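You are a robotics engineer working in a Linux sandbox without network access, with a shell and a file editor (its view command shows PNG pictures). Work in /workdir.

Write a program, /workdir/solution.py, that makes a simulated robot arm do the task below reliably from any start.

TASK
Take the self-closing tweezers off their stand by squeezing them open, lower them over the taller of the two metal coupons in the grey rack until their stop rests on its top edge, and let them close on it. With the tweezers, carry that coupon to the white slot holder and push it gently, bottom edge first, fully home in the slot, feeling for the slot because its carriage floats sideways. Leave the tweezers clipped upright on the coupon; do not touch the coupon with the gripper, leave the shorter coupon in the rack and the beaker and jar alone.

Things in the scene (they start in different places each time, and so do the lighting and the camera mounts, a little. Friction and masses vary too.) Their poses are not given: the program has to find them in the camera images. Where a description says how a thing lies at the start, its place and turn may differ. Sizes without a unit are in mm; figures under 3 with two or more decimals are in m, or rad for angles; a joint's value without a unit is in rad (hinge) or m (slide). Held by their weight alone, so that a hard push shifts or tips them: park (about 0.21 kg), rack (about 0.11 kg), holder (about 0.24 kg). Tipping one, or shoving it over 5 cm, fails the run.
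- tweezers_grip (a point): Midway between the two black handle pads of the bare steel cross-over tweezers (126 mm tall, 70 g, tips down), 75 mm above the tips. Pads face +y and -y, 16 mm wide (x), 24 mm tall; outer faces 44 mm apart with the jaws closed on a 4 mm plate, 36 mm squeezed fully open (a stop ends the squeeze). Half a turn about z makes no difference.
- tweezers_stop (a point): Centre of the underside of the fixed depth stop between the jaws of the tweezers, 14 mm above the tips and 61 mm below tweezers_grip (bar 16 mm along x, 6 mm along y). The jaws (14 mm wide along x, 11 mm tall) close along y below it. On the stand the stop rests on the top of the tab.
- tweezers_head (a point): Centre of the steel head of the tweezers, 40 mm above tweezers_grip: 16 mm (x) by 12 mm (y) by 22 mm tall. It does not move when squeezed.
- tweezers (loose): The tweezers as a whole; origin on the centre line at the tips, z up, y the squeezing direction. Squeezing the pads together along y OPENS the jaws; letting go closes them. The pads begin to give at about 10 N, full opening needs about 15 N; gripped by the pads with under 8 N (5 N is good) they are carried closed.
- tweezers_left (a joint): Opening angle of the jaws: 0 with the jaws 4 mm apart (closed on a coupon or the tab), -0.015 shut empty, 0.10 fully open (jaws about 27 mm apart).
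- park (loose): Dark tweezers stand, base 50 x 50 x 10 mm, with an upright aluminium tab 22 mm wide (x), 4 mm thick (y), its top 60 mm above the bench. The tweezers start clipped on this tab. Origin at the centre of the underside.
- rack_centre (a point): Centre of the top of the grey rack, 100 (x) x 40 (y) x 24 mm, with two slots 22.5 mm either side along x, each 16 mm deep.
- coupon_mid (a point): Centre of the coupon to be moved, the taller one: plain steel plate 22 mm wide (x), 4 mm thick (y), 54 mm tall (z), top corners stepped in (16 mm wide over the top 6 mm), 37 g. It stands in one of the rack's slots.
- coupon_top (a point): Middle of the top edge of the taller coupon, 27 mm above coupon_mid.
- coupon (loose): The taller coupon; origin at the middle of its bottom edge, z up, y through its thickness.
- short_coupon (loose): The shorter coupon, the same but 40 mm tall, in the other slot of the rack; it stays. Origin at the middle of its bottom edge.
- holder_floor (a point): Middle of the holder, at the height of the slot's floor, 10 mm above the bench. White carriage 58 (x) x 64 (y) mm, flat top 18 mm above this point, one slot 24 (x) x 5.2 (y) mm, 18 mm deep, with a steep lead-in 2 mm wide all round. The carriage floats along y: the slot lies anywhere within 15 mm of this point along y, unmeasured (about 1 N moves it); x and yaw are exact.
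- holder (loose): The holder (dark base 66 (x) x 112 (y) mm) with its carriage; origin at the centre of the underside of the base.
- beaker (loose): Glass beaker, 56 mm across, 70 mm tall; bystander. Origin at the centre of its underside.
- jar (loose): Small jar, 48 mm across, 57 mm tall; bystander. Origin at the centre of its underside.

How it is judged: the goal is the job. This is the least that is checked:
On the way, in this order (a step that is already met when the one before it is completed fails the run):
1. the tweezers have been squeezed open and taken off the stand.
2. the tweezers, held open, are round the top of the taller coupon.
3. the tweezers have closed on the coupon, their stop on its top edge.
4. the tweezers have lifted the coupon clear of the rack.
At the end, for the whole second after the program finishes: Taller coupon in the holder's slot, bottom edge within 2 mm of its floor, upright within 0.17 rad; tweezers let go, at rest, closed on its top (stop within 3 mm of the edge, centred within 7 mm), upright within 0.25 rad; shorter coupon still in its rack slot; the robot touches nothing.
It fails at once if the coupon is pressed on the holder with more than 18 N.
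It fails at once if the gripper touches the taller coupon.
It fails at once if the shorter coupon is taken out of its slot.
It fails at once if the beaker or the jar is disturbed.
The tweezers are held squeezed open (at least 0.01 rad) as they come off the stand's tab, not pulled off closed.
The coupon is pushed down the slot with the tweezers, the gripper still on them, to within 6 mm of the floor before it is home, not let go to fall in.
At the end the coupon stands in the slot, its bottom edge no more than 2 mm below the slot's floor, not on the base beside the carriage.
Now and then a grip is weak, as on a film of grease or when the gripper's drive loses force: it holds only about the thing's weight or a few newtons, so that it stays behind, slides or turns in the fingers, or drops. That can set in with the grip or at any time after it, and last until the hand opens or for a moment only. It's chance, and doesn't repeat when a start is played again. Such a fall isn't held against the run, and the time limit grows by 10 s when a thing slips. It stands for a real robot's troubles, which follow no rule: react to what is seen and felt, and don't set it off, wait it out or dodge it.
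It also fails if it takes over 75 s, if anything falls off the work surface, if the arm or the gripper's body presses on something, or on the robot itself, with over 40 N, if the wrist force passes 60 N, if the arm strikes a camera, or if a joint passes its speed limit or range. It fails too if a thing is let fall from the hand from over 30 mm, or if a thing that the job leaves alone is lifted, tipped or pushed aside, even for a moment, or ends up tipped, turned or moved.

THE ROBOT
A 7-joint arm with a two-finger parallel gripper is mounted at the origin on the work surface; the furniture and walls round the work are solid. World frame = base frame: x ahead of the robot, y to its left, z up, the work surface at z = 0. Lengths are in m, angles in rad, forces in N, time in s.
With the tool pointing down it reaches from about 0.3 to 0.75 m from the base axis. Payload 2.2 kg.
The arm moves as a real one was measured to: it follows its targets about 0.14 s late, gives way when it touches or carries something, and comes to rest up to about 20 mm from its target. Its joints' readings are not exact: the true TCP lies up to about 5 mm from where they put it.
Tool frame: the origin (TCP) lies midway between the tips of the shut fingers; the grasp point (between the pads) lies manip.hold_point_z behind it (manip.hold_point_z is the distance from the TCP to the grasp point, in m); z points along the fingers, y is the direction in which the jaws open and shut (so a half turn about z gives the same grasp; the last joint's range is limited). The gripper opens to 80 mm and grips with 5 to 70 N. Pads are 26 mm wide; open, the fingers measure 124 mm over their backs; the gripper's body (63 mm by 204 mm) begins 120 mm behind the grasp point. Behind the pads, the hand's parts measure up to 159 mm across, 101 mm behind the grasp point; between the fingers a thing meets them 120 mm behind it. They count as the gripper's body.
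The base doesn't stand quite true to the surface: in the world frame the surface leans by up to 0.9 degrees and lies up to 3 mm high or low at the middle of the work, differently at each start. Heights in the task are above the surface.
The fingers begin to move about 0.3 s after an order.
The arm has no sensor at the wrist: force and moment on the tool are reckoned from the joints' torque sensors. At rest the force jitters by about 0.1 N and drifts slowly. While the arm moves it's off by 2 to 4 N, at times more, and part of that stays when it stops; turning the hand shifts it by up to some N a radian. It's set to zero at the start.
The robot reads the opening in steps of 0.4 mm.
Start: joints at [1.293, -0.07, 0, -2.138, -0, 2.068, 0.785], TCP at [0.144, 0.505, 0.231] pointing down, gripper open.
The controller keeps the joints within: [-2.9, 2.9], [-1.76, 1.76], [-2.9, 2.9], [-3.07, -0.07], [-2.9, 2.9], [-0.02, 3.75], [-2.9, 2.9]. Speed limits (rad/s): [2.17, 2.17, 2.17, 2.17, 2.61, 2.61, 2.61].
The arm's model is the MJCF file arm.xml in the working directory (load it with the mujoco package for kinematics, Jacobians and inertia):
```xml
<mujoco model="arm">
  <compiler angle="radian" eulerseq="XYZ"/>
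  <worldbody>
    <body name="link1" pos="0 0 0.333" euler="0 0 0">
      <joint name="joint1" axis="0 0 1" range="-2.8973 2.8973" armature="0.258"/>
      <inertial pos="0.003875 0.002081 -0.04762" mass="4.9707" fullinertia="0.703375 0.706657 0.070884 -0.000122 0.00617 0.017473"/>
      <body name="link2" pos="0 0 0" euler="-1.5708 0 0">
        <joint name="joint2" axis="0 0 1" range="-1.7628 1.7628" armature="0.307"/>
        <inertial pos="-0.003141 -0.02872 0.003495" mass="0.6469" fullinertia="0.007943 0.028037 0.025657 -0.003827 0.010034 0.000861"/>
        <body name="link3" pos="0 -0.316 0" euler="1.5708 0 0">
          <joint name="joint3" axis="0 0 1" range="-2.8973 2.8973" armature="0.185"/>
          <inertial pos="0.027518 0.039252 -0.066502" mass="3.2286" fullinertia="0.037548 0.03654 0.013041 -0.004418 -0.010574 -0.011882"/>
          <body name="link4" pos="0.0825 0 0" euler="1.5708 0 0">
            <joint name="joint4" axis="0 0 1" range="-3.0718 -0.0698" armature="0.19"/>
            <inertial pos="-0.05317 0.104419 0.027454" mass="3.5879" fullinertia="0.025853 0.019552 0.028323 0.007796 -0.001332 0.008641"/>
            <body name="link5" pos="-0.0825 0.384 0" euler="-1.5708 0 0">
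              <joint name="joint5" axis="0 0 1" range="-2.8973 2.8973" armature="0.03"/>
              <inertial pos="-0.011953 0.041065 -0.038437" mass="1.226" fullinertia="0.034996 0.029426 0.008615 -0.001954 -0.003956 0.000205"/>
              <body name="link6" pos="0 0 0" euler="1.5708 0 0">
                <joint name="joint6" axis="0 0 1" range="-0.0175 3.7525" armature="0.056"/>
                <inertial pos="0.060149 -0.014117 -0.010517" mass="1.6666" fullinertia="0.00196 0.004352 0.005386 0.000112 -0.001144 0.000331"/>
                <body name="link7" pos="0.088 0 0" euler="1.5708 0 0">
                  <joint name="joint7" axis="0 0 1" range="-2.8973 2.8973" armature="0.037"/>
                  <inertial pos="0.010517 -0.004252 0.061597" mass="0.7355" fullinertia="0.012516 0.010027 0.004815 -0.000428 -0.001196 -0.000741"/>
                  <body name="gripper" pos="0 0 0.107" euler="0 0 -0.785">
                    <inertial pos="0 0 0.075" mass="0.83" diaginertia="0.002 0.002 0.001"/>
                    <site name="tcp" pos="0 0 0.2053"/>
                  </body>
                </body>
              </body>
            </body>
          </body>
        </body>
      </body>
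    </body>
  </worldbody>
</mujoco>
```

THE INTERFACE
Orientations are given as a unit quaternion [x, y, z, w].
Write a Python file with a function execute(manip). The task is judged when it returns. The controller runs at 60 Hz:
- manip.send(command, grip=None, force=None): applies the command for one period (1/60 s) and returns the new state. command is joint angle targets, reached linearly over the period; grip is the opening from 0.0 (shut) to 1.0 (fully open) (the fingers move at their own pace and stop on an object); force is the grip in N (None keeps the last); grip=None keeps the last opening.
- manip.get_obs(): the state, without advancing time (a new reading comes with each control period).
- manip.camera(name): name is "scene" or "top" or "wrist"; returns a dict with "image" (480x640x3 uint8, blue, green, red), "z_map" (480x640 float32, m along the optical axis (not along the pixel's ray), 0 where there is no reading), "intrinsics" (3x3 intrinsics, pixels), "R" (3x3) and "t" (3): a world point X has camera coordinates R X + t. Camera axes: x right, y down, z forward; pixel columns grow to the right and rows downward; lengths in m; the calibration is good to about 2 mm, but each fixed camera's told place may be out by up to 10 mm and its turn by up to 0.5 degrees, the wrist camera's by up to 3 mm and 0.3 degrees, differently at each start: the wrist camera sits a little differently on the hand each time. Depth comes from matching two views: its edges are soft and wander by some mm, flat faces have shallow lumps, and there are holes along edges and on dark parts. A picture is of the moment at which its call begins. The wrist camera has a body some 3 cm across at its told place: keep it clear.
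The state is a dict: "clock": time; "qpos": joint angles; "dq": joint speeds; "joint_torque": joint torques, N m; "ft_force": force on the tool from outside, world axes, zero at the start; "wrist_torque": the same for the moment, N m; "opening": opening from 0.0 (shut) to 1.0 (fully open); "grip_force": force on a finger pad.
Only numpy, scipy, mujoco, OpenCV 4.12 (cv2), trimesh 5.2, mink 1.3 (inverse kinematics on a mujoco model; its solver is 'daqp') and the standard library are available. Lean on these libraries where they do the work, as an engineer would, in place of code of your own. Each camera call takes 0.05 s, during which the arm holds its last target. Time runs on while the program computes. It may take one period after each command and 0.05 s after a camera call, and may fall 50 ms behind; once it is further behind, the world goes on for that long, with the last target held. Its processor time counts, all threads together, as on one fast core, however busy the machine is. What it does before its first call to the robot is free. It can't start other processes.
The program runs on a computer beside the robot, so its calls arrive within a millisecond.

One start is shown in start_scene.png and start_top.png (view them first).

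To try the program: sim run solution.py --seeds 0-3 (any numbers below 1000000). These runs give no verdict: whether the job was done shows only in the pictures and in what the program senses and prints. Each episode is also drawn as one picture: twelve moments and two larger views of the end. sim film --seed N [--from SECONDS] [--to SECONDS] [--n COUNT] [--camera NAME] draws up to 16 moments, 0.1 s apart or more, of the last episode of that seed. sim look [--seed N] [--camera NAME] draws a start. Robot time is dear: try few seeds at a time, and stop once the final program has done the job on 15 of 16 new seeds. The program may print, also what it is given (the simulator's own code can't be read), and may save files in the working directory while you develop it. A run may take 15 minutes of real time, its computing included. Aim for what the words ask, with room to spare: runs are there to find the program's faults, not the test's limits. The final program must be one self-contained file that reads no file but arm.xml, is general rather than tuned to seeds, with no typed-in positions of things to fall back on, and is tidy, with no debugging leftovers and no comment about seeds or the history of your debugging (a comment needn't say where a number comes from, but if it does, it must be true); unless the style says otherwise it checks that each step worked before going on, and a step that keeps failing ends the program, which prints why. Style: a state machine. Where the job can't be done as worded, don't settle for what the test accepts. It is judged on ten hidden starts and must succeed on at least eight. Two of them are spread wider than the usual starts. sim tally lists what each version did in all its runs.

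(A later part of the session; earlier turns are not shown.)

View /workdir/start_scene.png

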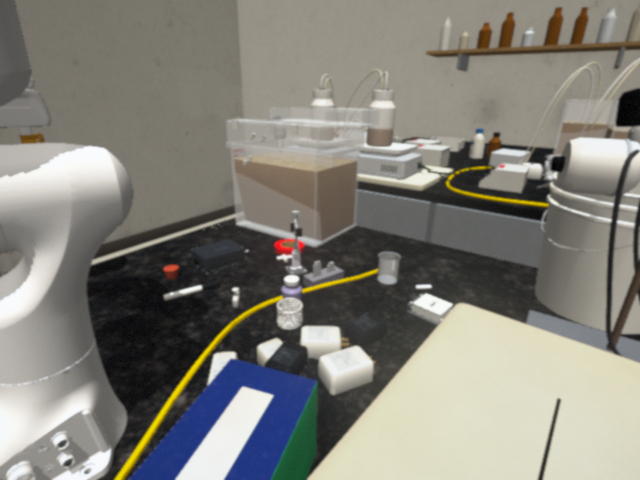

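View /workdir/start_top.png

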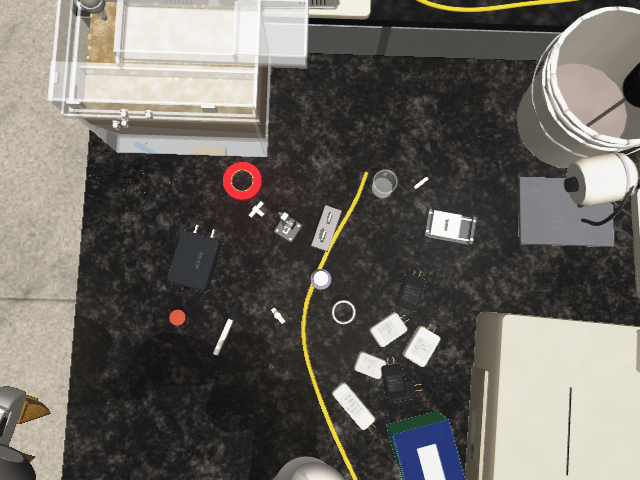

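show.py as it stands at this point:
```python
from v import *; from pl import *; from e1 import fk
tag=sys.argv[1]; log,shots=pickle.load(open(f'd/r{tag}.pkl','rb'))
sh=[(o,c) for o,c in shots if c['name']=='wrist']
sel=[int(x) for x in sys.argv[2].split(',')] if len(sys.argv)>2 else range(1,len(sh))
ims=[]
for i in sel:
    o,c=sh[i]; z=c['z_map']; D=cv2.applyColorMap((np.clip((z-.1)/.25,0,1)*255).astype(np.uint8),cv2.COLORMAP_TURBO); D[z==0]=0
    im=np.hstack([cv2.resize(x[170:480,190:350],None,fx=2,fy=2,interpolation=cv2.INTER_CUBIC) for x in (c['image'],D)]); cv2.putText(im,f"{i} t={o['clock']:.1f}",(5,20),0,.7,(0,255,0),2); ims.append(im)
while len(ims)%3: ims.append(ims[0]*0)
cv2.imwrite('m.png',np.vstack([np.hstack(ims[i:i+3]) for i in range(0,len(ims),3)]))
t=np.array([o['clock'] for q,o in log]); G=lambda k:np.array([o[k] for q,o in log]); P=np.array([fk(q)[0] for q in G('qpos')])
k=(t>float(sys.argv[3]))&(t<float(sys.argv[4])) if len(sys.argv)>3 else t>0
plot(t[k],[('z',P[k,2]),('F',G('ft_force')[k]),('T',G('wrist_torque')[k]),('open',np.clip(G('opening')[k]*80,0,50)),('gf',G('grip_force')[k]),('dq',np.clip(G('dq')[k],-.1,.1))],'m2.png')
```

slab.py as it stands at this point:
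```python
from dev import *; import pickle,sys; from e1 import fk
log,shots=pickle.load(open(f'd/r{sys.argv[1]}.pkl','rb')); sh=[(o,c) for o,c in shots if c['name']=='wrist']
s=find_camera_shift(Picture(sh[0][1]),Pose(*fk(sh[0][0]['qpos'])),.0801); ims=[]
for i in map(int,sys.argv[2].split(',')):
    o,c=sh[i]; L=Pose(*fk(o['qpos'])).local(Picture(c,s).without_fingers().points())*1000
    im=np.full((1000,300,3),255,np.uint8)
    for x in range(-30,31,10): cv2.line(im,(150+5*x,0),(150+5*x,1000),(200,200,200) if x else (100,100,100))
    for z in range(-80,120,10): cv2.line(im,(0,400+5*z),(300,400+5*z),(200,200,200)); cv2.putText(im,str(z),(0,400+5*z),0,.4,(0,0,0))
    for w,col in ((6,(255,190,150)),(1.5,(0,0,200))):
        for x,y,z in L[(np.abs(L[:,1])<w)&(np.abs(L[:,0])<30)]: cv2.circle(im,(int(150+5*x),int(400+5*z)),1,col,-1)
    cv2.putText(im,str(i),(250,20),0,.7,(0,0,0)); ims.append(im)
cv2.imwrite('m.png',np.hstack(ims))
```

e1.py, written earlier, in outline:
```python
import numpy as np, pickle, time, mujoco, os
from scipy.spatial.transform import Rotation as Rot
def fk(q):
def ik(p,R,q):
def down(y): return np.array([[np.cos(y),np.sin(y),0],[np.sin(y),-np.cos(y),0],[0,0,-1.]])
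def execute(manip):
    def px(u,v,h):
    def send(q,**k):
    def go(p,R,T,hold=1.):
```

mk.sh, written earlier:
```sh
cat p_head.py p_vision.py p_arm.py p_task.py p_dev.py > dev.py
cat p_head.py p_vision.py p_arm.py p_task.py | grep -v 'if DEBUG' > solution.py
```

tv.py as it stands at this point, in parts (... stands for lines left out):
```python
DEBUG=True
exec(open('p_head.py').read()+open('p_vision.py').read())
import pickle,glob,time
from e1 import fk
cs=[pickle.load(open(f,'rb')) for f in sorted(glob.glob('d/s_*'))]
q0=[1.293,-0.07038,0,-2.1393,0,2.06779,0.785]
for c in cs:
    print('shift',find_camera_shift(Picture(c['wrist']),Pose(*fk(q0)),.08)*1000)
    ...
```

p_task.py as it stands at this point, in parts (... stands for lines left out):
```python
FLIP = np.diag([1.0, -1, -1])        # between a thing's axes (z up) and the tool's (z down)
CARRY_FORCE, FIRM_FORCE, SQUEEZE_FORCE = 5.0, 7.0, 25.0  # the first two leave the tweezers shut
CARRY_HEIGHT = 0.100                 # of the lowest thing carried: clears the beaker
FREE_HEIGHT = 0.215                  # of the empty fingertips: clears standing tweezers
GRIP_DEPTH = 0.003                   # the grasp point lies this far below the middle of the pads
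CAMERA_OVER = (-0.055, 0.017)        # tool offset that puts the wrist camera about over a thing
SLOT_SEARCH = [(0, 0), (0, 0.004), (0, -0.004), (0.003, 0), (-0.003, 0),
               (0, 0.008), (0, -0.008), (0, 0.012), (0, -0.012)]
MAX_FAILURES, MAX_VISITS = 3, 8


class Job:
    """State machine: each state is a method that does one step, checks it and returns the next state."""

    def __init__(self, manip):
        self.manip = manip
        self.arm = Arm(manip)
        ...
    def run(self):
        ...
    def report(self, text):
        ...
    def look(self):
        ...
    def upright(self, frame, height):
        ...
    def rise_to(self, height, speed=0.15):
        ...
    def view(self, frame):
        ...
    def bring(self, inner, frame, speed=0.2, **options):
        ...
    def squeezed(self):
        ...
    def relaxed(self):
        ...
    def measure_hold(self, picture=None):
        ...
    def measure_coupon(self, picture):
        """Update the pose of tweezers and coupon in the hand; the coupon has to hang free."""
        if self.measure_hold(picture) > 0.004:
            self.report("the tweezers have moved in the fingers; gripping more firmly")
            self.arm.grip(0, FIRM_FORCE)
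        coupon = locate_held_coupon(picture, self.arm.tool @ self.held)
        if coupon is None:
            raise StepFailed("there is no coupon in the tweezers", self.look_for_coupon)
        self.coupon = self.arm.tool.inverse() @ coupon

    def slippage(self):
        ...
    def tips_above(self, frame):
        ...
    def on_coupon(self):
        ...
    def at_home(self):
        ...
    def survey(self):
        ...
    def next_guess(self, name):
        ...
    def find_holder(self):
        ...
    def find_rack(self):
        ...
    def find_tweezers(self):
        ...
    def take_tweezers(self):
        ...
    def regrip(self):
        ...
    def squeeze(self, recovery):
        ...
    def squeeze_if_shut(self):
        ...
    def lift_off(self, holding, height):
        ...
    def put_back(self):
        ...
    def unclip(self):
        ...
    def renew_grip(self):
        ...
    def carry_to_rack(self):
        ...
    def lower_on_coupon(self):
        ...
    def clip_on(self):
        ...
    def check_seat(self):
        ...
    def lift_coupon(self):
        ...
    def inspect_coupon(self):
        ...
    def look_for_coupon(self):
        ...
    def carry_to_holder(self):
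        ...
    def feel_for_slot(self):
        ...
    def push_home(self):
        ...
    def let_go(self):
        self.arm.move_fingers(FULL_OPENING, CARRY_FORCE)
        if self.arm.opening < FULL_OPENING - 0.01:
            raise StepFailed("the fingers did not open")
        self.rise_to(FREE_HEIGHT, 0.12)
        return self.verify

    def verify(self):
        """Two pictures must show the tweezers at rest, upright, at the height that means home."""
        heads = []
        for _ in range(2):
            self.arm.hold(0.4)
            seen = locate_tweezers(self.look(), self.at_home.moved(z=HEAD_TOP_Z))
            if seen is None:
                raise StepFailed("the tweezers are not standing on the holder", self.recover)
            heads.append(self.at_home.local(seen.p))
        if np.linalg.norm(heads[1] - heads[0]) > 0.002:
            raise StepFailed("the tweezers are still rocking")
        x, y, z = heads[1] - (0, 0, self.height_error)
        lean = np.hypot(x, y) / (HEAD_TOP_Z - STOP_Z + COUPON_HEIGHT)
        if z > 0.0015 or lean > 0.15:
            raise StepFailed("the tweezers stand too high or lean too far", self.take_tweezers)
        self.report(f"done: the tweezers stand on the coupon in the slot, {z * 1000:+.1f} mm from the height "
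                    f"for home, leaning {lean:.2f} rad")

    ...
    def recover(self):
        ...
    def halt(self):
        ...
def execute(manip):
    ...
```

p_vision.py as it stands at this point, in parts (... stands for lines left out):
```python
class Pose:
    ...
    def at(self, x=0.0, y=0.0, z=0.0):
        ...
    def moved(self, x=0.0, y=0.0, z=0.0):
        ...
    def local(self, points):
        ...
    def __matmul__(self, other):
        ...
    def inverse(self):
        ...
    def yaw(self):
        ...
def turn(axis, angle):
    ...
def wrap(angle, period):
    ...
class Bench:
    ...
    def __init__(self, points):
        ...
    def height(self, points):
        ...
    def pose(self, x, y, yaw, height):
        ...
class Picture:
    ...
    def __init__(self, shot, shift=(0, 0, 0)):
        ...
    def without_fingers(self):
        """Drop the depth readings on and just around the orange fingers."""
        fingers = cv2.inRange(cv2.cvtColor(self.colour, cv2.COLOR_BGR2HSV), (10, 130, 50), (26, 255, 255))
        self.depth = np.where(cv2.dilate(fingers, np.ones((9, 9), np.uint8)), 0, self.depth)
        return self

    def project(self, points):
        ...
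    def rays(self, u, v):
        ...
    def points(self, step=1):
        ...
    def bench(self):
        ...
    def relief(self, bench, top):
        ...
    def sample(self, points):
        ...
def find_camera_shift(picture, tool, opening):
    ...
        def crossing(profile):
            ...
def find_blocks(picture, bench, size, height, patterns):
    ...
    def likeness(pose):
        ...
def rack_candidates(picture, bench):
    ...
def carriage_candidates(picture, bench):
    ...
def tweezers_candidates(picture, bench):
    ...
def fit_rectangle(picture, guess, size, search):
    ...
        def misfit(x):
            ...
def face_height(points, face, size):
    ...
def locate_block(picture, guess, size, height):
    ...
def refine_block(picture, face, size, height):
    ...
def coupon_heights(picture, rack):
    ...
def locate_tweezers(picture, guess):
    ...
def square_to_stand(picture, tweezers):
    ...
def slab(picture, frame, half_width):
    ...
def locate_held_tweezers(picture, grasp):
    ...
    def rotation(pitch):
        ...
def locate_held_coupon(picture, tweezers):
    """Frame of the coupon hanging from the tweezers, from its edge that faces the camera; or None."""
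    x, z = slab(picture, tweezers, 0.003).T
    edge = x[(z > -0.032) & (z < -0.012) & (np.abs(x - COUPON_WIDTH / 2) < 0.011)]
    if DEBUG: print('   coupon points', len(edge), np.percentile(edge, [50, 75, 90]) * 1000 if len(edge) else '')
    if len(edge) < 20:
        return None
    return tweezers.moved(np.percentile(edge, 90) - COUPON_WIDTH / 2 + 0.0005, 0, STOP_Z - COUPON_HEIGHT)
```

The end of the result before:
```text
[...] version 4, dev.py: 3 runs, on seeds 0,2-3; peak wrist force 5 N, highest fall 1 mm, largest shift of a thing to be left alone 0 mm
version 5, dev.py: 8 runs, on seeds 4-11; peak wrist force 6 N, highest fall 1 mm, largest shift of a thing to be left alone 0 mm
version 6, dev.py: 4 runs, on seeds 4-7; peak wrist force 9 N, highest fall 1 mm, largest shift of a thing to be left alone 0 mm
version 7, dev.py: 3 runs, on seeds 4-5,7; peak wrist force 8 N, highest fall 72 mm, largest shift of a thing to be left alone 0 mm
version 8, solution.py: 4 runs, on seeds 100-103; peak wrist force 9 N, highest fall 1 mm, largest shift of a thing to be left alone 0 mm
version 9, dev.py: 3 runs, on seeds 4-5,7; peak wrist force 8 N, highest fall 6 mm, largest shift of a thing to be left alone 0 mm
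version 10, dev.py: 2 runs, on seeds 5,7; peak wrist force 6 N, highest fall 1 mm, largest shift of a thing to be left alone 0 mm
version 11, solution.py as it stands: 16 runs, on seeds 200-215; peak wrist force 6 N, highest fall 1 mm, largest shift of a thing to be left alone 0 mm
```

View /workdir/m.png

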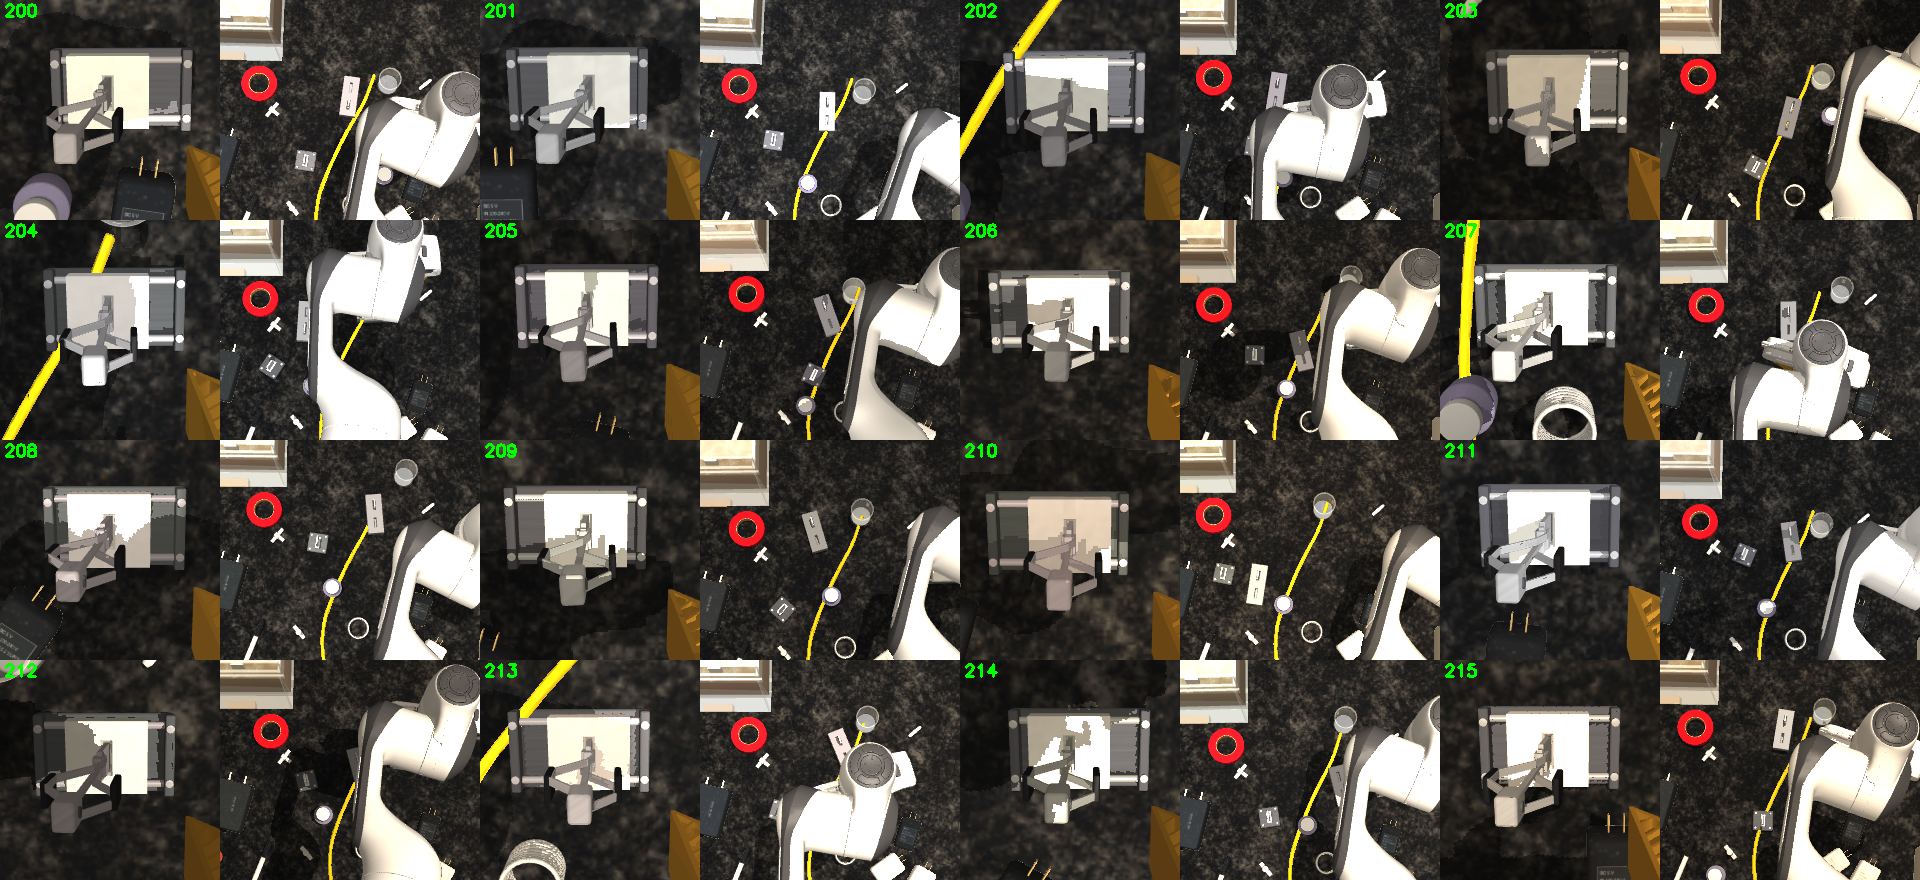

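```bash
cd /workdir; tail -22 f2.txt | head -0; awk '/^seed 214/{p=1} /^seed 215/{p=0} p' f2.txt | tail -10; sim film --seed 214 --from 26.3 --to 27.8 --n 16 --camera wrist; sim film --seed 214 --from 28.8 --to 30.3 --n 16 --camera wrist
```

```text
     21.8 s  feel_for_slot
     24.4 s  push_home
     24.4 s  let_go
     26.4 s  verify
     27.2 s  verify failed: the tweezers are still rocking
     27.2 s  verify
     28.1 s  verify failed: the tweezers are still rocking
     28.1 s  verify
     29.0 s  done: the tweezers stand on the coupon in the slot, -0.3 mm from the height for home, leaning 0.01 rad
seed 214 drawn, picture: /workdir/pics/film_47_214.png
picture: /workdir/pics/part_0_214.png
picture: /workdir/pics/part_1_214.png
```

View /workdir/pics/part_0_214.png

View /workdir/pics/part_1_214.png

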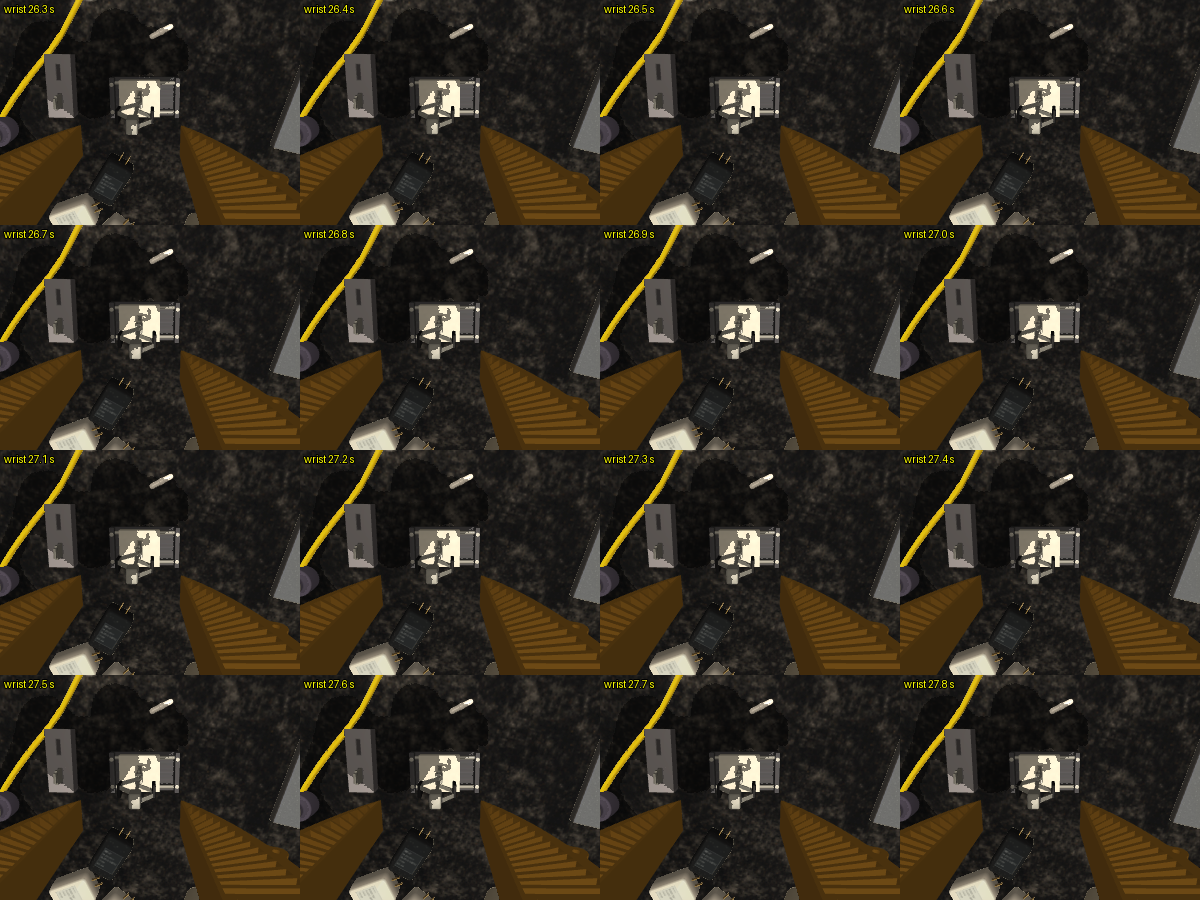

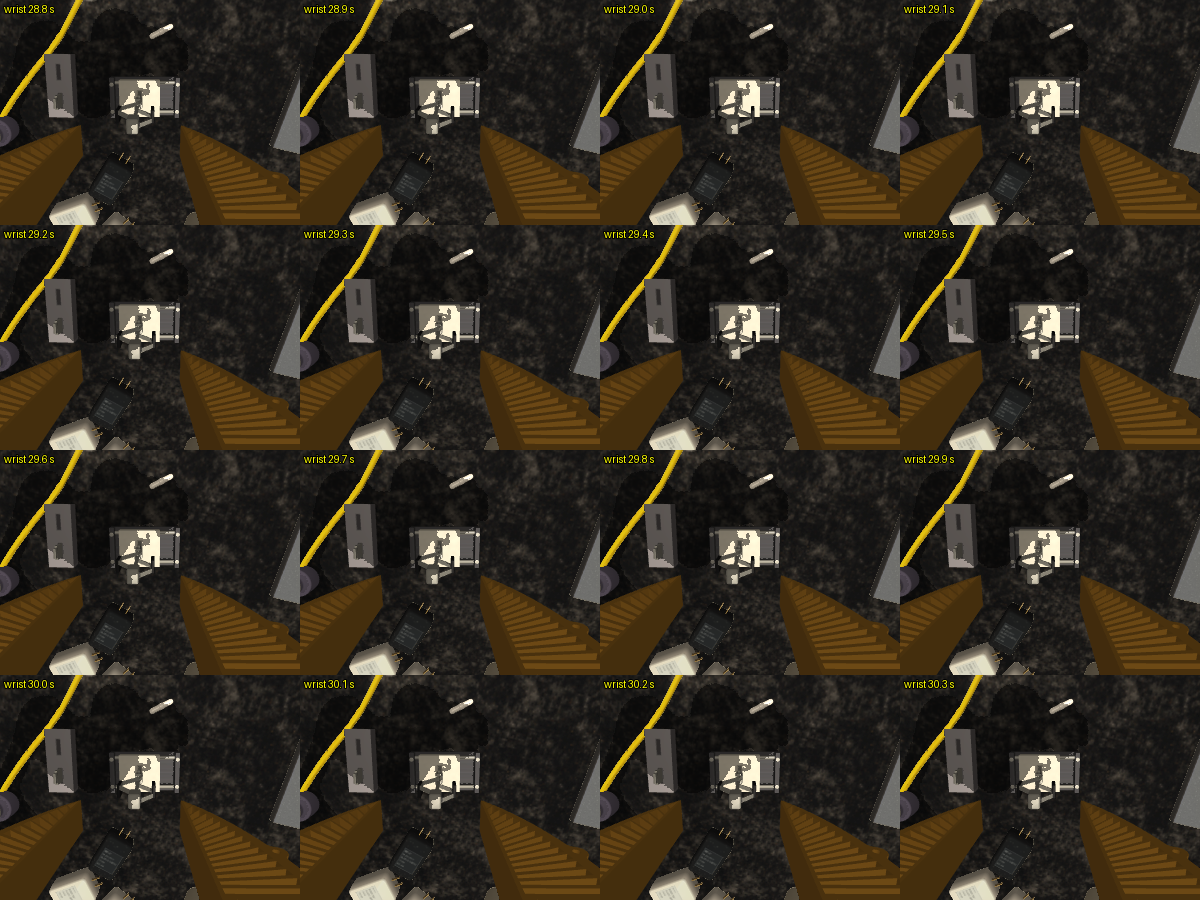

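```bash
cd /workdir; cat > rk.py <<'E'
import cv2,numpy as np,sys,subprocess,re
def track(f):
    im=cv2.imread(f,0).astype(np.float32); T=[cv2.resize(im[225*(i//4):225*(i//4)+225,300*(i%4):300*(i%4)+300],None,fx=4,fy=4,interpolation=2) for i in range(16)]
    t=T[-1][472:548,470:600]; out=[]
    for x in T:
        r=cv2.matchTemplate(x[452:568,430:640],t,cv2.TM_CCOEFF_NORMED); out.append(round((cv2.minMaxLoc(r)[3][0]-40)/4*.93,1))
    return out
txt=''.join(open(f).read() for f in sys.argv[1].split(','))
for s in sys.argv[2:]:
    T=float(re.search(rf'seed {s}: ran \(([\d.]+)',txt)[1])
    f=subprocess.run(f'sim film --seed {s} --from {T-1.6:.1f} --to {T-.1:.1f} --n 16 --camera wrist',shell=True,capture_output=True,text=True).stdout.split()[-1]
    print(s,track(f))
E
python rk.py f1.txt,f2.txt 214 202 203 204 205 206 209 210 213 200 211
```

```text
214 [-1.2, -1.4, -1.2, -0.5, 0.2, 0.7, 0.2, -0.2, -0.9, -1.4, -1.2, -0.5, 0.0, 0.5, 0.5, 0.0]
202 [-0.2, 0.0, 0.0, 0.0, -0.2, -0.2, 0.0, 0.0, 0.0, -0.2, 0.0, 0.0, 0.0, 0.0, 0.0, 0.0]
203 [0.0, 0.0, 0.0, 0.0, 0.0, 0.0, 0.0, 0.0, 0.0, 0.0, 0.0, 0.0, 0.0, 0.0, 0.0, 0.0]
204 [0.0, 0.0, 0.2, 0.5, 0.7, 0.5, 0.2, 0.0, 0.0, 0.0, 0.2, 0.5, 0.5, 0.5, 0.2, 0.0]
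205 [-0.2, -0.2, -0.2, -0.2, 0.0, 0.2, 0.2, 0.0, 0.0, -0.2, -0.2, -0.2, 0.0, 0.2, 0.2, 0.0]
206 [0.0, -0.5, -0.5, -0.2, 0.5, 0.5, 0.0, -0.5, -0.5, 0.0, 0.5, 0.5, 0.0, -0.5, -0.5, 0.0]
209 [0.0, 0.0, -0.2, -0.2, 0.0, 0.0, 0.0, 0.0, 0.0, 0.0, 0.0, 0.0, 0.0, 0.0, 0.0, 0.0]
210 [0.0, 0.2, 0.0, -0.2, -0.2, 0.0, 0.2, 0.0, -0.2, -0.2, 0.0, 0.2, 0.0, -0.2, -0.2, 0.0]
213 [-3.0, -2.8, -2.1, -1.2, -0.2, 0.0, 0.0, -0.7, -1.6, -2.6, -2.8, -2.8, -2.1, -0.9, -0.2, 0.0]
200 [0.0, 0.0, 0.0, 0.0, 0.0, 0.0, 0.0, 0.0, 0.0, 0.0, 0.0, 0.0, 0.0, 0.0, 0.0, 0.0]
211 [0.2, 0.0, 0.0, 0.0, 0.0, 0.0, 0.0, 0.0, 0.0, 0.0, 0.0, 0.0, 0.0, 0.0, 0.0, 0.0]
```

```bash
cd /workdir; python - <<'E'
def rep(s,a,b):
    assert s.count(a)==1,(s.count(a),a); return s.replace(a,b)
s=open('p_vision.py').read()
s=rep(s,'''def slab(''','''def sway(pictures, point):
    """How far the patch round a world point wanders (m) over pictures taken from one place."""
    first = pictures[0]
    centre = tuple(first.project(point))
    patch, *views = (cv2.resize(cv2.getRectSubPix(picture.grey, size, centre), None, fx=4, fy=4,
                                interpolation=cv2.INTER_CUBIC)
                     for picture, size in [(first, (40, 48))] + [(picture, (70, 60)) for picture in pictures])
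    places = [cv2.minMaxLoc(cv2.matchTemplate(view, patch, cv2.TM_CCOEFF_NORMED))[3] for view in views]
    return np.ptp(places, axis=0).max() / 4 * first.camera.local(point)[2] / first.K[0, 0]


def slab(''')
s=rep(s,'''    patch, *views = (cv2.resize(cv2.getRectSubPix(picture.grey, size, centre), None, fx=4, fy=4,
                                interpolation=cv2.INTER_CUBIC)
                     for picture, size in [(first, (40, 48))] + [(picture, (70, 60)) for picture in pictures])
    places = [cv2.minMaxLoc(cv2.matchTemplate(view, patch, cv2.TM_CCOEFF_NORMED))[3] for view in views]
    return np.ptp(places, axis=0).max() / 4 * first''','''    zoom = 4

    def crop(picture, size):
        patch = cv2.getRectSubPix(picture.grey, size, centre)
        return cv2.resize(patch, None, fx=zoom, fy=zoom, interpolation=cv2.INTER_CUBIC)

    places = [cv2.minMaxLoc(cv2.matchTemplate(crop(picture, (70, 60)), crop(first, (40, 48)), cv2.TM_CCOEFF_NORMED))[3]
              for picture in pictures]
    return np.ptp(places, axis=0).max() / zoom * first''')
open('p_vision.py','w').write(s)
s=open('p_task.py').read()
a=s.index("    def verify"); b=s.index("        lean = np.hypot")
s=s[:a]+'''    def standing_on_holder(self, picture):
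        seen = locate_tweezers(picture, self.at_home.moved(z=HEAD_TOP_Z))
        if seen is None:
            raise StepFailed("the tweezers are not standing on the holder", self.recover)
        return seen

    def await_rest(self):
        """Let go, the tweezers may rock on the coupon's edge, about once a second: watch until that dies away."""
        deadline = min(self.arm.obs["clock"] + 30, TIME_LIMIT - 4)
        pictures = deque(maxlen=7)
        while self.arm.obs["clock"] < deadline:
            self.arm.hold(0.15)
            pictures.append(self.look())
            if len(pictures) == pictures.maxlen:
                head = self.standing_on_holder(pictures[0]).at(z=HEAD_TOP_Z)
                if DEBUG: print(f'{sway(pictures, head) * 1000:.2f}', end=' ')
                if sway(pictures, head) < 0.00035:
                    return self.verify
        raise StepFailed("the tweezers have not come to rest", self.halt)

    def verify(self):
        """The tweezers must stand upright, at the height that means the coupon is home."""
        x, y, z = self.at_home.local(self.standing_on_holder(self.look()).p) - (0, 0, self.height_error)
'''+s[b:]
s=rep(s,'''        self.rise_to(FREE_HEIGHT, 0.12)
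        return self.verify''','''        self.rise_to(FREE_HEIGHT, 0.12)
        return self.await_rest''')
s=rep(s,"MAX_FAILURES, MAX_VISITS = 3, 8\n","MAX_FAILURES, MAX_VISITS = 3, 8\nTIME_LIMIT = 75.0\n")
open('p_task.py','w').write(s)
E
sh mk.sh; sim run dev.py --seeds 213,214,206,200 > o6.txt; grep -E "^seed.*ran|await|verify|done|Error|failed" o6.txt; python rk.py o6.txt 213 214 206 200
```

```text
seed 213: ran (29.44 s, 0.12 s of it while the program computed)
     26.7 s  await_rest
    0.00  28.0 s  verify
     28.0 s  done: the tweezers stand on the coupon in the slot, -0.6 mm from the height for home, leaning 0.08 rad
seed 214: ran (36.62 s, 0.12 s of it while the program computed)
     26.5 s  await_rest
    0.33  35.2 s  verify
     35.2 s  done: the tweezers stand on the coupon in the slot, -0.4 mm from the height for home, leaning 0.01 rad
seed 206: ran (34.27 s, 0.1 s of it while the program computed)
     26.7 s  await_rest
    0.33  32.9 s  verify
     32.9 s  done: the tweezers stand on the coupon in the slot, +0.0 mm from the height for home, leaning 0.02 rad
seed 200: ran (30.89 s, 0.12 s of it while the program computed)
     27.3 s  await_rest
    0.33  29.5 s  verify
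     29.5 s  done: the tweezers stand on the coupon in the slot, -1.1 mm from the height for home, leaning 0.09 rad
213 [0.0, 0.0, 0.0, 0.0, 0.0, 0.0, 0.0, 0.0, 0.0, 0.0, 0.0, 0.0, 0.0, 0.0, 0.0, 0.0]
214 [0.0, -0.2, -0.2, -0.2, 0.0, 0.0, -0.2, -0.2, -0.2, 0.0, 0.0, -0.2, -0.2, -0.2, 0.0, 0.0]
206 [-0.2, -0.5, -0.2, 0.0, 0.0, -0.2, -0.5, -0.5, -0.2, 0.0, 0.0, -0.2, -0.5, -0.2, 0.0, 0.0]
200 [0.0, 0.0, 0.0, 0.0, 0.0, 0.0, 0.0, 0.0, 0.0, 0.0, 0.0, 0.0, 0.0, 0.0, 0.0, 0.0]
```

```bash
cd /workdir; sed -i 's/< 0.00035:/< 0.00025:/' p_task.py; sh mk.sh; awk 'length>120' solution.py; grep -niE "debug|seed" solution.py; python - <<'E'
import ast,re,collections
src=open('/workdir/solution.py').read(); t=ast.parse(src)
names=[n.name for n in ast.walk(t) if isinstance(n,(ast.FunctionDef,ast.ClassDef))]+[n.id for n in ast.walk(t) if isinstance(n,ast.Name) and isinstance(n.ctx,ast.Store)]
print([n for n in set(names) if len(re.findall(rf'\b{n}\b',src))<2], len(src.splitlines()))
E
sim run solution.py --seeds 300-307 > f3.txt; sim run solution.py --seeds 308-315 > f4.txt; cat f3.txt f4.txt | grep -E "^seed.*(ran|stop)|peaks|failed|giving|done|moved|Error" | cut -c1-135; sim tally | tail -2
```

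```text
['execute', '__matmul__'] 1017
seed 300: ran (29.75 s, 0.07 s of it while the program computed)
  peaks (forces smoothed over 0.04 s; joint_speed as a share of its limit): {'wrist_N': 5.82, 'joint_speed': 0.55}
     28.4 s  done: the tweezers stand on the coupon in the slot, -0.3 mm from the height for home, leaning 0.09 rad
seed 301: ran (59.07 s, 0.15 s of it while the program computed)
  peaks (forces smoothed over 0.04 s; joint_speed as a share of its limit): {'wrist_N': 5.4, 'joint_speed': 0.54}
     57.7 s  await_rest failed: the tweezers have not come to rest
     57.7 s  giving up: the job cannot be carried on from here
seed 302: ran (28.23 s, 0.13 s of it while the program computed)
  peaks (forces smoothed over 0.04 s; joint_speed as a share of its limit): {'wrist_N': 5.88, 'joint_speed': 0.52}
     26.8 s  done: the tweezers stand on the coupon in the slot, -1.0 mm from the height for home, leaning 0.09 rad
seed 303: ran (58.91 s, 0.12 s of it while the program computed)
  peaks (forces smoothed over 0.04 s; joint_speed as a share of its limit): {'wrist_N': 4.82, 'joint_speed': 0.56}
     57.6 s  await_rest failed: the tweezers have not come to rest
     57.6 s  giving up: the job cannot be carried on from here
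seed 304: ran (29.29 s, 0.11 s of it while the program computed)
  peaks (forces smoothed over 0.04 s; joint_speed as a share of its limit): {'wrist_N': 5.31, 'joint_speed': 0.55}
     27.9 s  done: the tweezers stand on the coupon in the slot, -0.3 mm from the height for home, leaning 0.01 rad
seed 305: ran (31.96 s, 0.12 s of it while the program computed)
  peaks (forces smoothed over 0.04 s; joint_speed as a share of its limit): {'wrist_N': 4.88, 'joint_speed': 0.56}
     30.6 s  done: the tweezers stand on the coupon in the slot, -0.1 mm from the height for home, leaning 0.00 rad
seed 306: ran (31.76 s, 0.12 s of it while the program computed)
  peaks (forces smoothed over 0.04 s; joint_speed as a share of its limit): {'wrist_N': 4.89, 'joint_speed': 0.55}
     30.4 s  done: the tweezers stand on the coupon in the slot, +0.0 mm from the height for home, leaning 0.00 rad
seed 307: ran (53.93 s, 0.14 s of it while the program computed)
  peaks (forces smoothed over 0.04 s; joint_speed as a share of its limit): {'wrist_N': 5.44, 'joint_speed': 0.51}
     52.5 s  done: the tweezers stand on the coupon in the slot, -0.6 mm from the height for home, leaning 0.01 rad
seed 308: ran (29.22 s, 0.13 s of it while the program computed)
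  peaks (forces smoothed over 0.04 s; joint_speed as a share of its limit): {'wrist_N': 6.36, 'joint_speed': 0.55}
     27.8 s  done: the tweezers stand on the coupon in the slot, -0.7 mm from the height for home, leaning 0.09 rad
seed 309: ran (29.31 s, 0.12 s of it while the program computed)
  peaks (forces smoothed over 0.04 s; joint_speed as a share of its limit): {'wrist_N': 5.79, 'joint_speed': 0.57}
     27.9 s  done: the tweezers stand on the coupon in the slot, -0.7 mm from the height for home, leaning 0.09 rad
seed 310: ran (45.19 s, 0.12 s of it while the program computed)
  peaks (forces smoothed over 0.04 s; joint_speed as a share of its limit): {'wrist_N': 5.15, 'joint_speed': 0.57}
     43.8 s  done: the tweezers stand on the coupon in the slot, -1.0 mm from the height for home, leaning 0.02 rad
seed 311: ran (22.87 s, 0.1 s of it while the program computed)
  peaks (forces smoothed over 0.04 s; joint_speed as a share of its limit): {'wrist_N': 6.13, 'joint_speed': 0.53}
     19.9 s  carry_to_holder failed: there is no coupon in the tweezers
     21.5 s  look_for_coupon failed: the coupon has fallen out of the tweezers and is not in the rack
     21.5 s  giving up: the job cannot be carried on from here
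seed 312: ran (50.98 s, 0.06 s of it while the program computed)
  peaks (forces smoothed over 0.04 s; joint_speed as a share of its limit): {'wrist_N': 5.94, 'joint_speed': 0.55}
     49.6 s  done: the tweezers stand on the coupon in the slot, -0.1 mm from the height for home, leaning 0.01 rad
seed 313: ran (29.0 s, 0.08 s of it while the program computed)
  peaks (forces smoothed over 0.04 s; joint_speed as a share of its limit): {'wrist_N': 5.23, 'joint_speed': 0.62}
     27.6 s  done: the tweezers stand on the coupon in the slot, -0.1 mm from the height for home, leaning 0.02 rad
seed 314: ran (30.0 s, 0.13 s of it while the program computed)
  peaks (forces smoothed over 0.04 s; joint_speed as a share of its limit): {'wrist_N': 5.57, 'joint_speed': 0.57}
     28.6 s  done: the tweezers stand on the coupon in the slot, +0.4 mm from the height for home, leaning 0.02 rad
seed 315: ran (29.44 s, 0.11 s of it while the program computed)
  peaks (forces smoothed over 0.04 s; joint_speed as a share of its limit): {'wrist_N': 5.98, 'joint_speed': 0.58}
     28.0 s  done: the tweezers stand on the coupon in the slot, -1.2 mm from the height for home, leaning 0.09 rad
version 12, dev.py: 4 runs, on seeds 200,206,213-214; peak wrist force 6 N, highest fall 1 mm, largest shift of a thing to be left alone 0 mm
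version 13, solution.py as it stands: 16 runs, on seeds 300-315; peak wrist force 6 N, highest fall 1 mm, largest shift of a thing to be left alone 0 mm
```

```bash
cd /workdir; python rk.py f3.txt 301 303; sim run dev.py --seeds 311 > o7.txt; grep -E "TAG|coupon points|held|failed|done" o7.txt | tail -12; T=$(grep TAG o7.txt | awk '{print $2}'); python - <<E
import pickle
log,shots=pickle.load(open('d/r$T.pkl','rb')); print([(i,round(o['clock'],1)) for i,(o,c) in enumerate([s for s in shots if s[1]['name']=='wrist'])])
E
grep -c "^def \|^class " solution.py; wc -l p_*.py
```

```text
301 [0.0, -0.2, -0.5, -0.5, -0.2, 0.0, 0.2, 0.0, 0.0, -0.5, -0.5, -0.2, 0.0, 0.0, 0.0, 0.0]
303 [0.0, 0.0, -0.2, -0.5, -0.5, -0.2, -0.2, 0.0, 0.0, -0.2, -0.5, -0.5, -0.5, -0.2, 0.0, 0.0]
       held score 0.97 shift [-0.8  1.7] pitch -0.0
       held score 0.93 shift [-0.9  1.8] pitch 0.001
       held score 0.95 shift [-0.6  1.9] pitch 0.004
       held score 0.91 shift [-0.6  0. ] pitch 0.01
       held score 0.9 shift [-0.9 -0. ] pitch 0.014
       held score 0.9 shift [-0.9 -0.2] pitch -0.008
       held score 0.95 shift [-0.9 -0.2] pitch -0.005
       coupon points 48 [8.426  8.8507 9.1078]
       held score 0.91 shift [-0.9 -0.3] pitch -0.01
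       coupon points 10 [5.6121 6.9997 7.4783]
     19.6 s  carry_to_holder failed: there is no coupon in the tweezers
     21.2 s  look_for_coupon failed: the coupon has fallen out of the tweezers and is not in the rack
[(0, 0.0), (1, 3.1), (2, 4.6), (3, 5.8), (4, 6.9), (5, 9.1), (6, 9.7), (7, 10.6), (8, 12.9), (9, 14.0), (10, 15.5), (11, 16.3), (12, 16.3), (13, 16.9), (14, 18.4), (15, 19.6), (16, 21.2)]
25
  156 p_arm.py
   32 p_dev.py
   42 p_head.py
  428 p_task.py
  406 p_vision.py
 1064 total
```

```bash
cd /workdir; T=$(grep TAG o7.txt | awk '{print $2}'); echo $T; python show.py $T 14,15,16; cp m.png m2.png; python slab.py $T 14,15,16; sed -n 1,5p p_vision.py; grep -n "^def \|^class " p_vision.py
```

View /workdir/m2.png

View /workdir/m.png

```text
63437

# ---------------------------------------------------------------------------- geometry

@dataclass
class Pose:
5:class Pose:
30:def turn(axis, angle):
34:def wrap(angle, period):
38:class Bench:
66:class Picture:
114:def find_camera_shift(picture, tool, opening):
149:def find_blocks(picture, bench, size, height, patterns):
188:def rack_candidates(picture, bench):
194:def carriage_candidates(picture, bench):
201:def tweezers_candidates(picture, bench):
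222:def fit_rectangle(picture, guess, size, search):
259:def face_height(points, face, size):
266:def locate_block(picture, guess, size, height):
286:def refine_block(picture, face, size, height):
295:def coupon_heights(picture, rack):
305:def locate_tweezers(picture, guess):
326:def square_to_stand(picture, tweezers):
335:def sway(pictures, point):
350:def slab(picture, frame, half_width):
356:def locate_held_tweezers(picture, grasp):
398:def locate_held_coupon(picture, tweezers):
```

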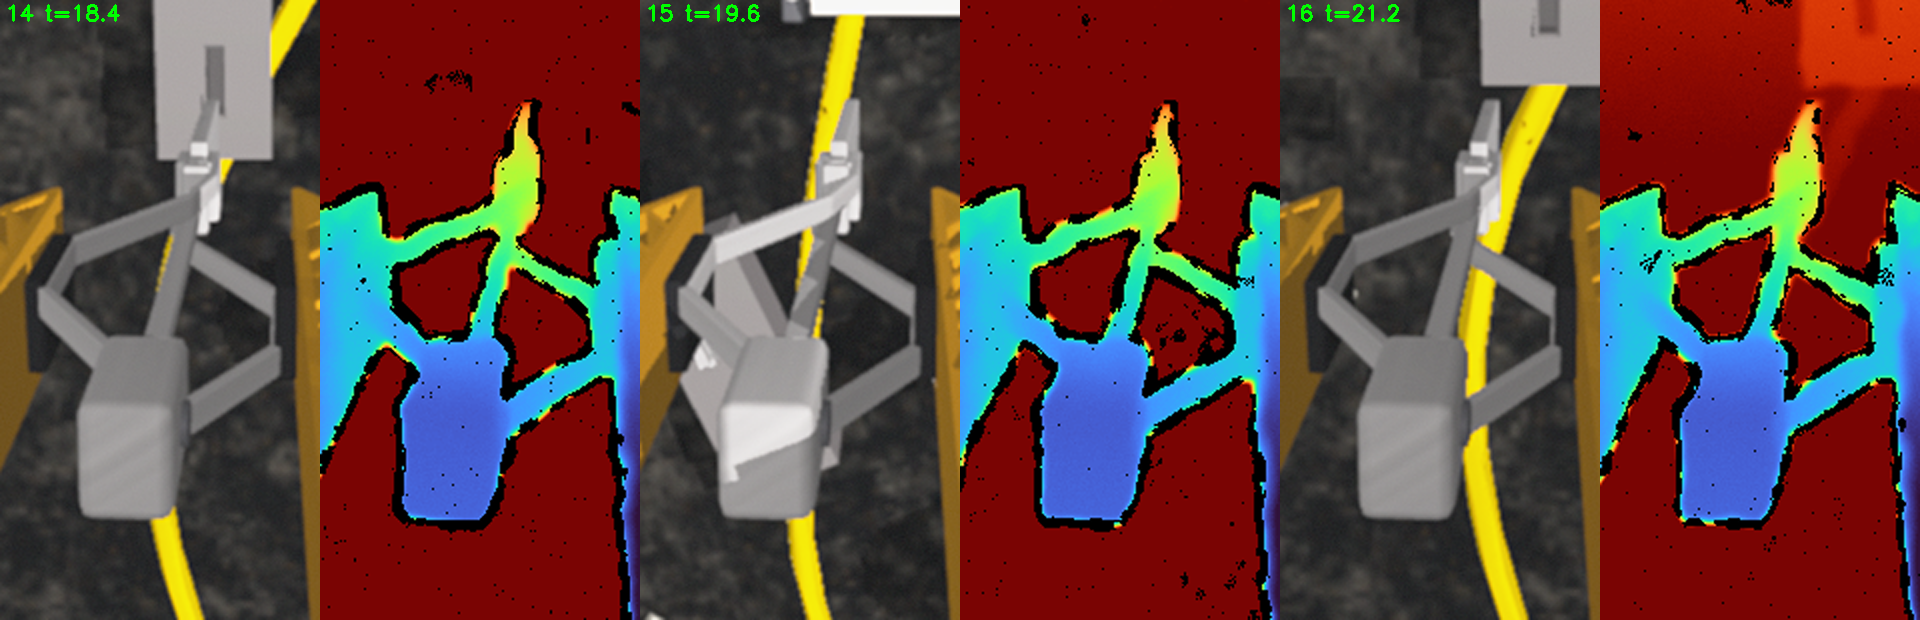

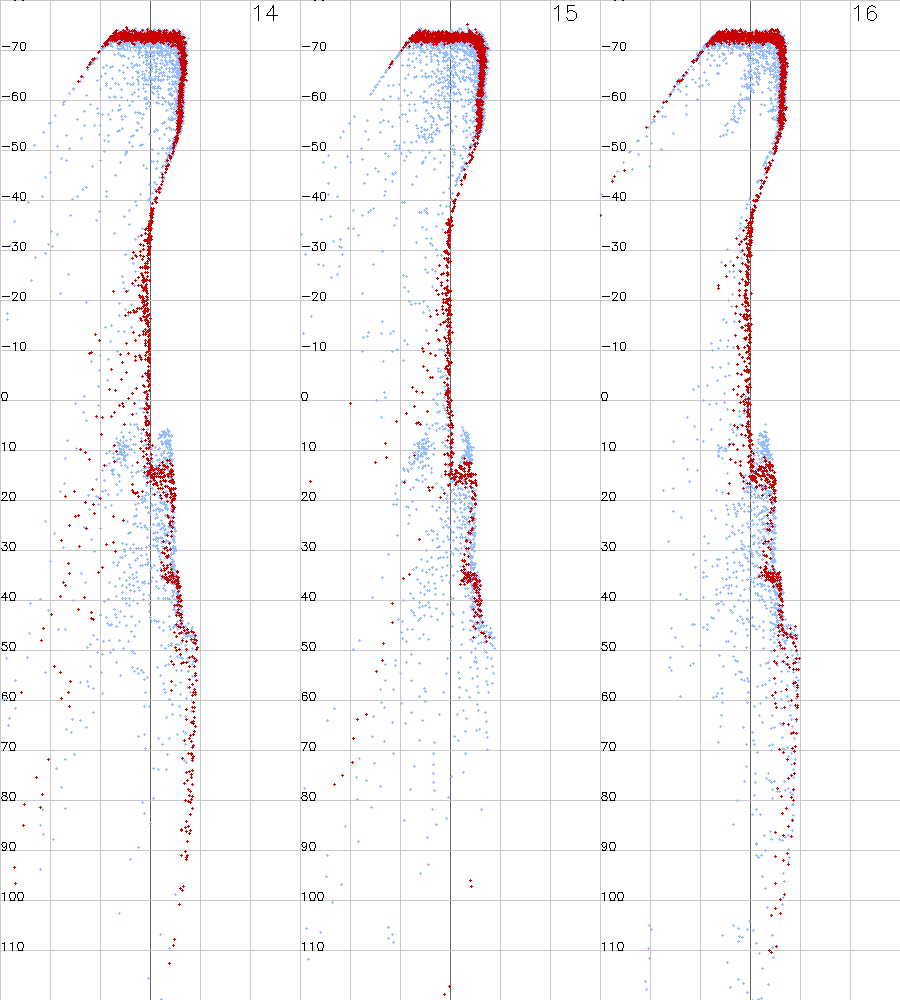

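```bash
cd /workdir; python - <<'E'
def rep(s,a,b):
    assert s.count(a)==1,(s.count(a),a); return s.replace(a,b)
s=open('p_vision.py').read()
a=s.index('        fingers = cv2.inRange'); b=s.index('        self.depth = np.where')
s=s[:a]+'''        orange = cv2.inRange(cv2.cvtColor(self.colour, cv2.COLOR_BGR2HSV), (10, 130, 50), (26, 255, 255))
        near = cv2.inRange(self.depth, 0.01, FINGER_RANGE)
        fingers = cv2.morphologyEx(orange & near, cv2.MORPH_OPEN, np.ones((5, 5), np.uint8))
'''+s[b:]
s=rep(s,"cv2.dilate(fingers, np.ones((9, 9), np.uint8))","cv2.dilate(fingers, np.ones((15, 15), np.uint8))")
s=rep(s,"x, z = slab(picture, tweezers, 0.003).T","x, z = slab(picture, tweezers, 0.004).T")
s=rep(s,"if len(edge) < 20:","if len(edge) < 12:")
open('p_vision.py','w').write(s)
s=open('p_head.py').read()
s=rep(s,"REACH = ","FINGER_RANGE = 0.21  # the fingers are nearer than this to the wrist camera\nREACH = ")
open('p_head.py','w').write(s)
s=open('p_task.py').read()
a=s.index("        deadline = min("); b=s.index("    def verify")
s=s[:a]+'''        deadline = min(self.arm.obs["clock"] + 10, TIME_LIMIT - 4)
        pictures, swing = deque(maxlen=7), np.inf
        while swing > STILL and (self.arm.obs["clock"] < deadline or len(pictures) < pictures.maxlen):
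            self.arm.hold(0.15)
            pictures.append(self.look())
            if len(pictures) == pictures.maxlen:
                swing = sway(pictures, self.standing_on_holder(pictures[0]).at(z=HEAD_TOP_Z))
        if swing > TREMOR:
            steady = self.take_tweezers if self.arm.obs["clock"] < TIME_LIMIT - 15 else self.halt
            raise StepFailed(f"the tweezers' head still swings over {swing * 1000:.1f} mm", steady)
        self.report(f"the tweezers' head is still to within {swing * 1000:.1f} mm")
        return self.verify

'''+s[b:]
s=rep(s,"MAX_FAILURES, MAX_VISITS = 3, 8\n","STILL, TREMOR = 0.00025, 0.0008      # swing of the head: waited for, and the most that counts as rest\nMAX_FAILURES, MAX_VISITS = 3, 8\n")
s=rep(s,'''        coupon = locate_held_coupon(picture, self.arm.tool @ self.held)
''','''        tweezers = self.arm.tool @ self.held
        coupon = locate_held_coupon(picture, tweezers) or locate_held_coupon(self.look(), tweezers)
''')
open('p_task.py','w').write(s)
E
sh mk.sh; cat > reg.py <<'E'
import dev,io,contextlib,glob,pickle,re
from dev import *; from e1 import fk
import os
for f in sorted(glob.glob('d/r*.pkl')):
    try: log,shots=pickle.load(open(f,'rb'))
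    except Exception: continue
    sh=[(o,c) for o,c in shots if c['name']=='wrist']; s=find_camera_shift(Picture(sh[0][1]),Pose(*fk(sh[0][0]['qpos'])),.0801)
    buf=io.StringIO(); tw=[]
    with contextlib.redirect_stdout(buf):
        for o,c in sh[1:]:
            T=Pose(*fk(o['qpos'])); P=Picture(c,s).without_fingers()
            if o['grip_force']>1:
                x=locate_held_tweezers(P,T@Pose(np.array([0,0,.0531]),FLIP))
                if x and T.p[2]>.14: print('L' if o['grip_force']<10 else 'E',end=''); locate_held_coupon(P,x)
            elif .18<T.p[2]<.225:
                y=locate_tweezers(P,Pose(T.at(0.02,0,T.p[2]-.174),T.R@FLIP))
                if y: tw.append(round(P.bench().height(y.p)*1000+126,1))
    t=buf.getvalue(); print(f,'min score',min(re.findall(r'score ([\d.]+)',t),default=0),re.findall(r'([LE])   coupon points (\d+)',t),np.array(tw[:3]+tw[-1:]))
E
OMP_NUM_THREADS=1 python reg.py | tr -d "'"
```

```text
d/r09474.pkl min score 0.94 [(E, 0), (L, 82), (L, 94), (L, 98)] [171.2 171.3 174.9 174.9]
d/r15469.pkl min score 0.97 [(E, 0), (L, 82), (L, 86), (L, 120)] [171.1 171.2 175.2 175.2]
d/r23539.pkl min score 0.94 [(E, 0), (L, 84), (L, 91), (L, 102)] [171.8 171.7 175.7 175.7]
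d/r26694.pkl min score 0.97 [(E, 0), (L, 93), (L, 90), (L, 105)] [171.4 171.4 175.5 175.5]
d/r32086.pkl min score 0.98 [(L, 0), (L, 0), (E, 0), (L, 97), (L, 73), (L, 109)] [171.8 175.7 175.7 175.7]
d/r37130.pkl min score 0.97 [(E, 0), (L, 89), (L, 84), (L, 77)] [171.8 171.6 175.5 175.5]
d/r47738.pkl min score 0.97 [(E, 0), (L, 61), (L, 80)] [171.5 171.4 174.9 174.9]
d/r49128.pkl min score 0 [] [171.6 175.5 175.5 175.5]
d/r60842.pkl min score 0.96 [(E, 0), (L, 52), (L, 55), (L, 72)] [170.7 172.7 174.2 174.1]
d/r63437.pkl min score 0.96 [(E, 0), (L, 50), (L, 58), (L, 78)] [171.8 171.8 171.8]
d/r65785.pkl min score 0.96 [(L, 89), (L, 70), (L, 118)] [172.5 172.6 176.5 176.5]
d/r79033.pkl min score 0 [] [171.4 175.3 175.3 175.3]
d/r83392.pkl min score 0.96 [(E, 0), (L, 78), (L, 77), (L, 106)] [171.5 174.9 174.8 174.9]
d/r83939.pkl min score 0.97 [(E, 0), (L, 92), (L, 85), (L, 101)] [170.9 171.  174.4 174.4]
d/r85541.pkl min score 0.9 [(E, 0), (L, 69), (L, 62), (L, 70)] [171.  170.9 174.1 174.1]
d/r88049.pkl min score 0.97 [(L, 76), (L, 85), (L, 99)] [171.7 175.  175.2 175. ]
d/r95110.pkl min score 0.96 [(E, 0), (L, 79), (L, 77), (L, 87)] [171.  171.1 173.1 174.6]
```

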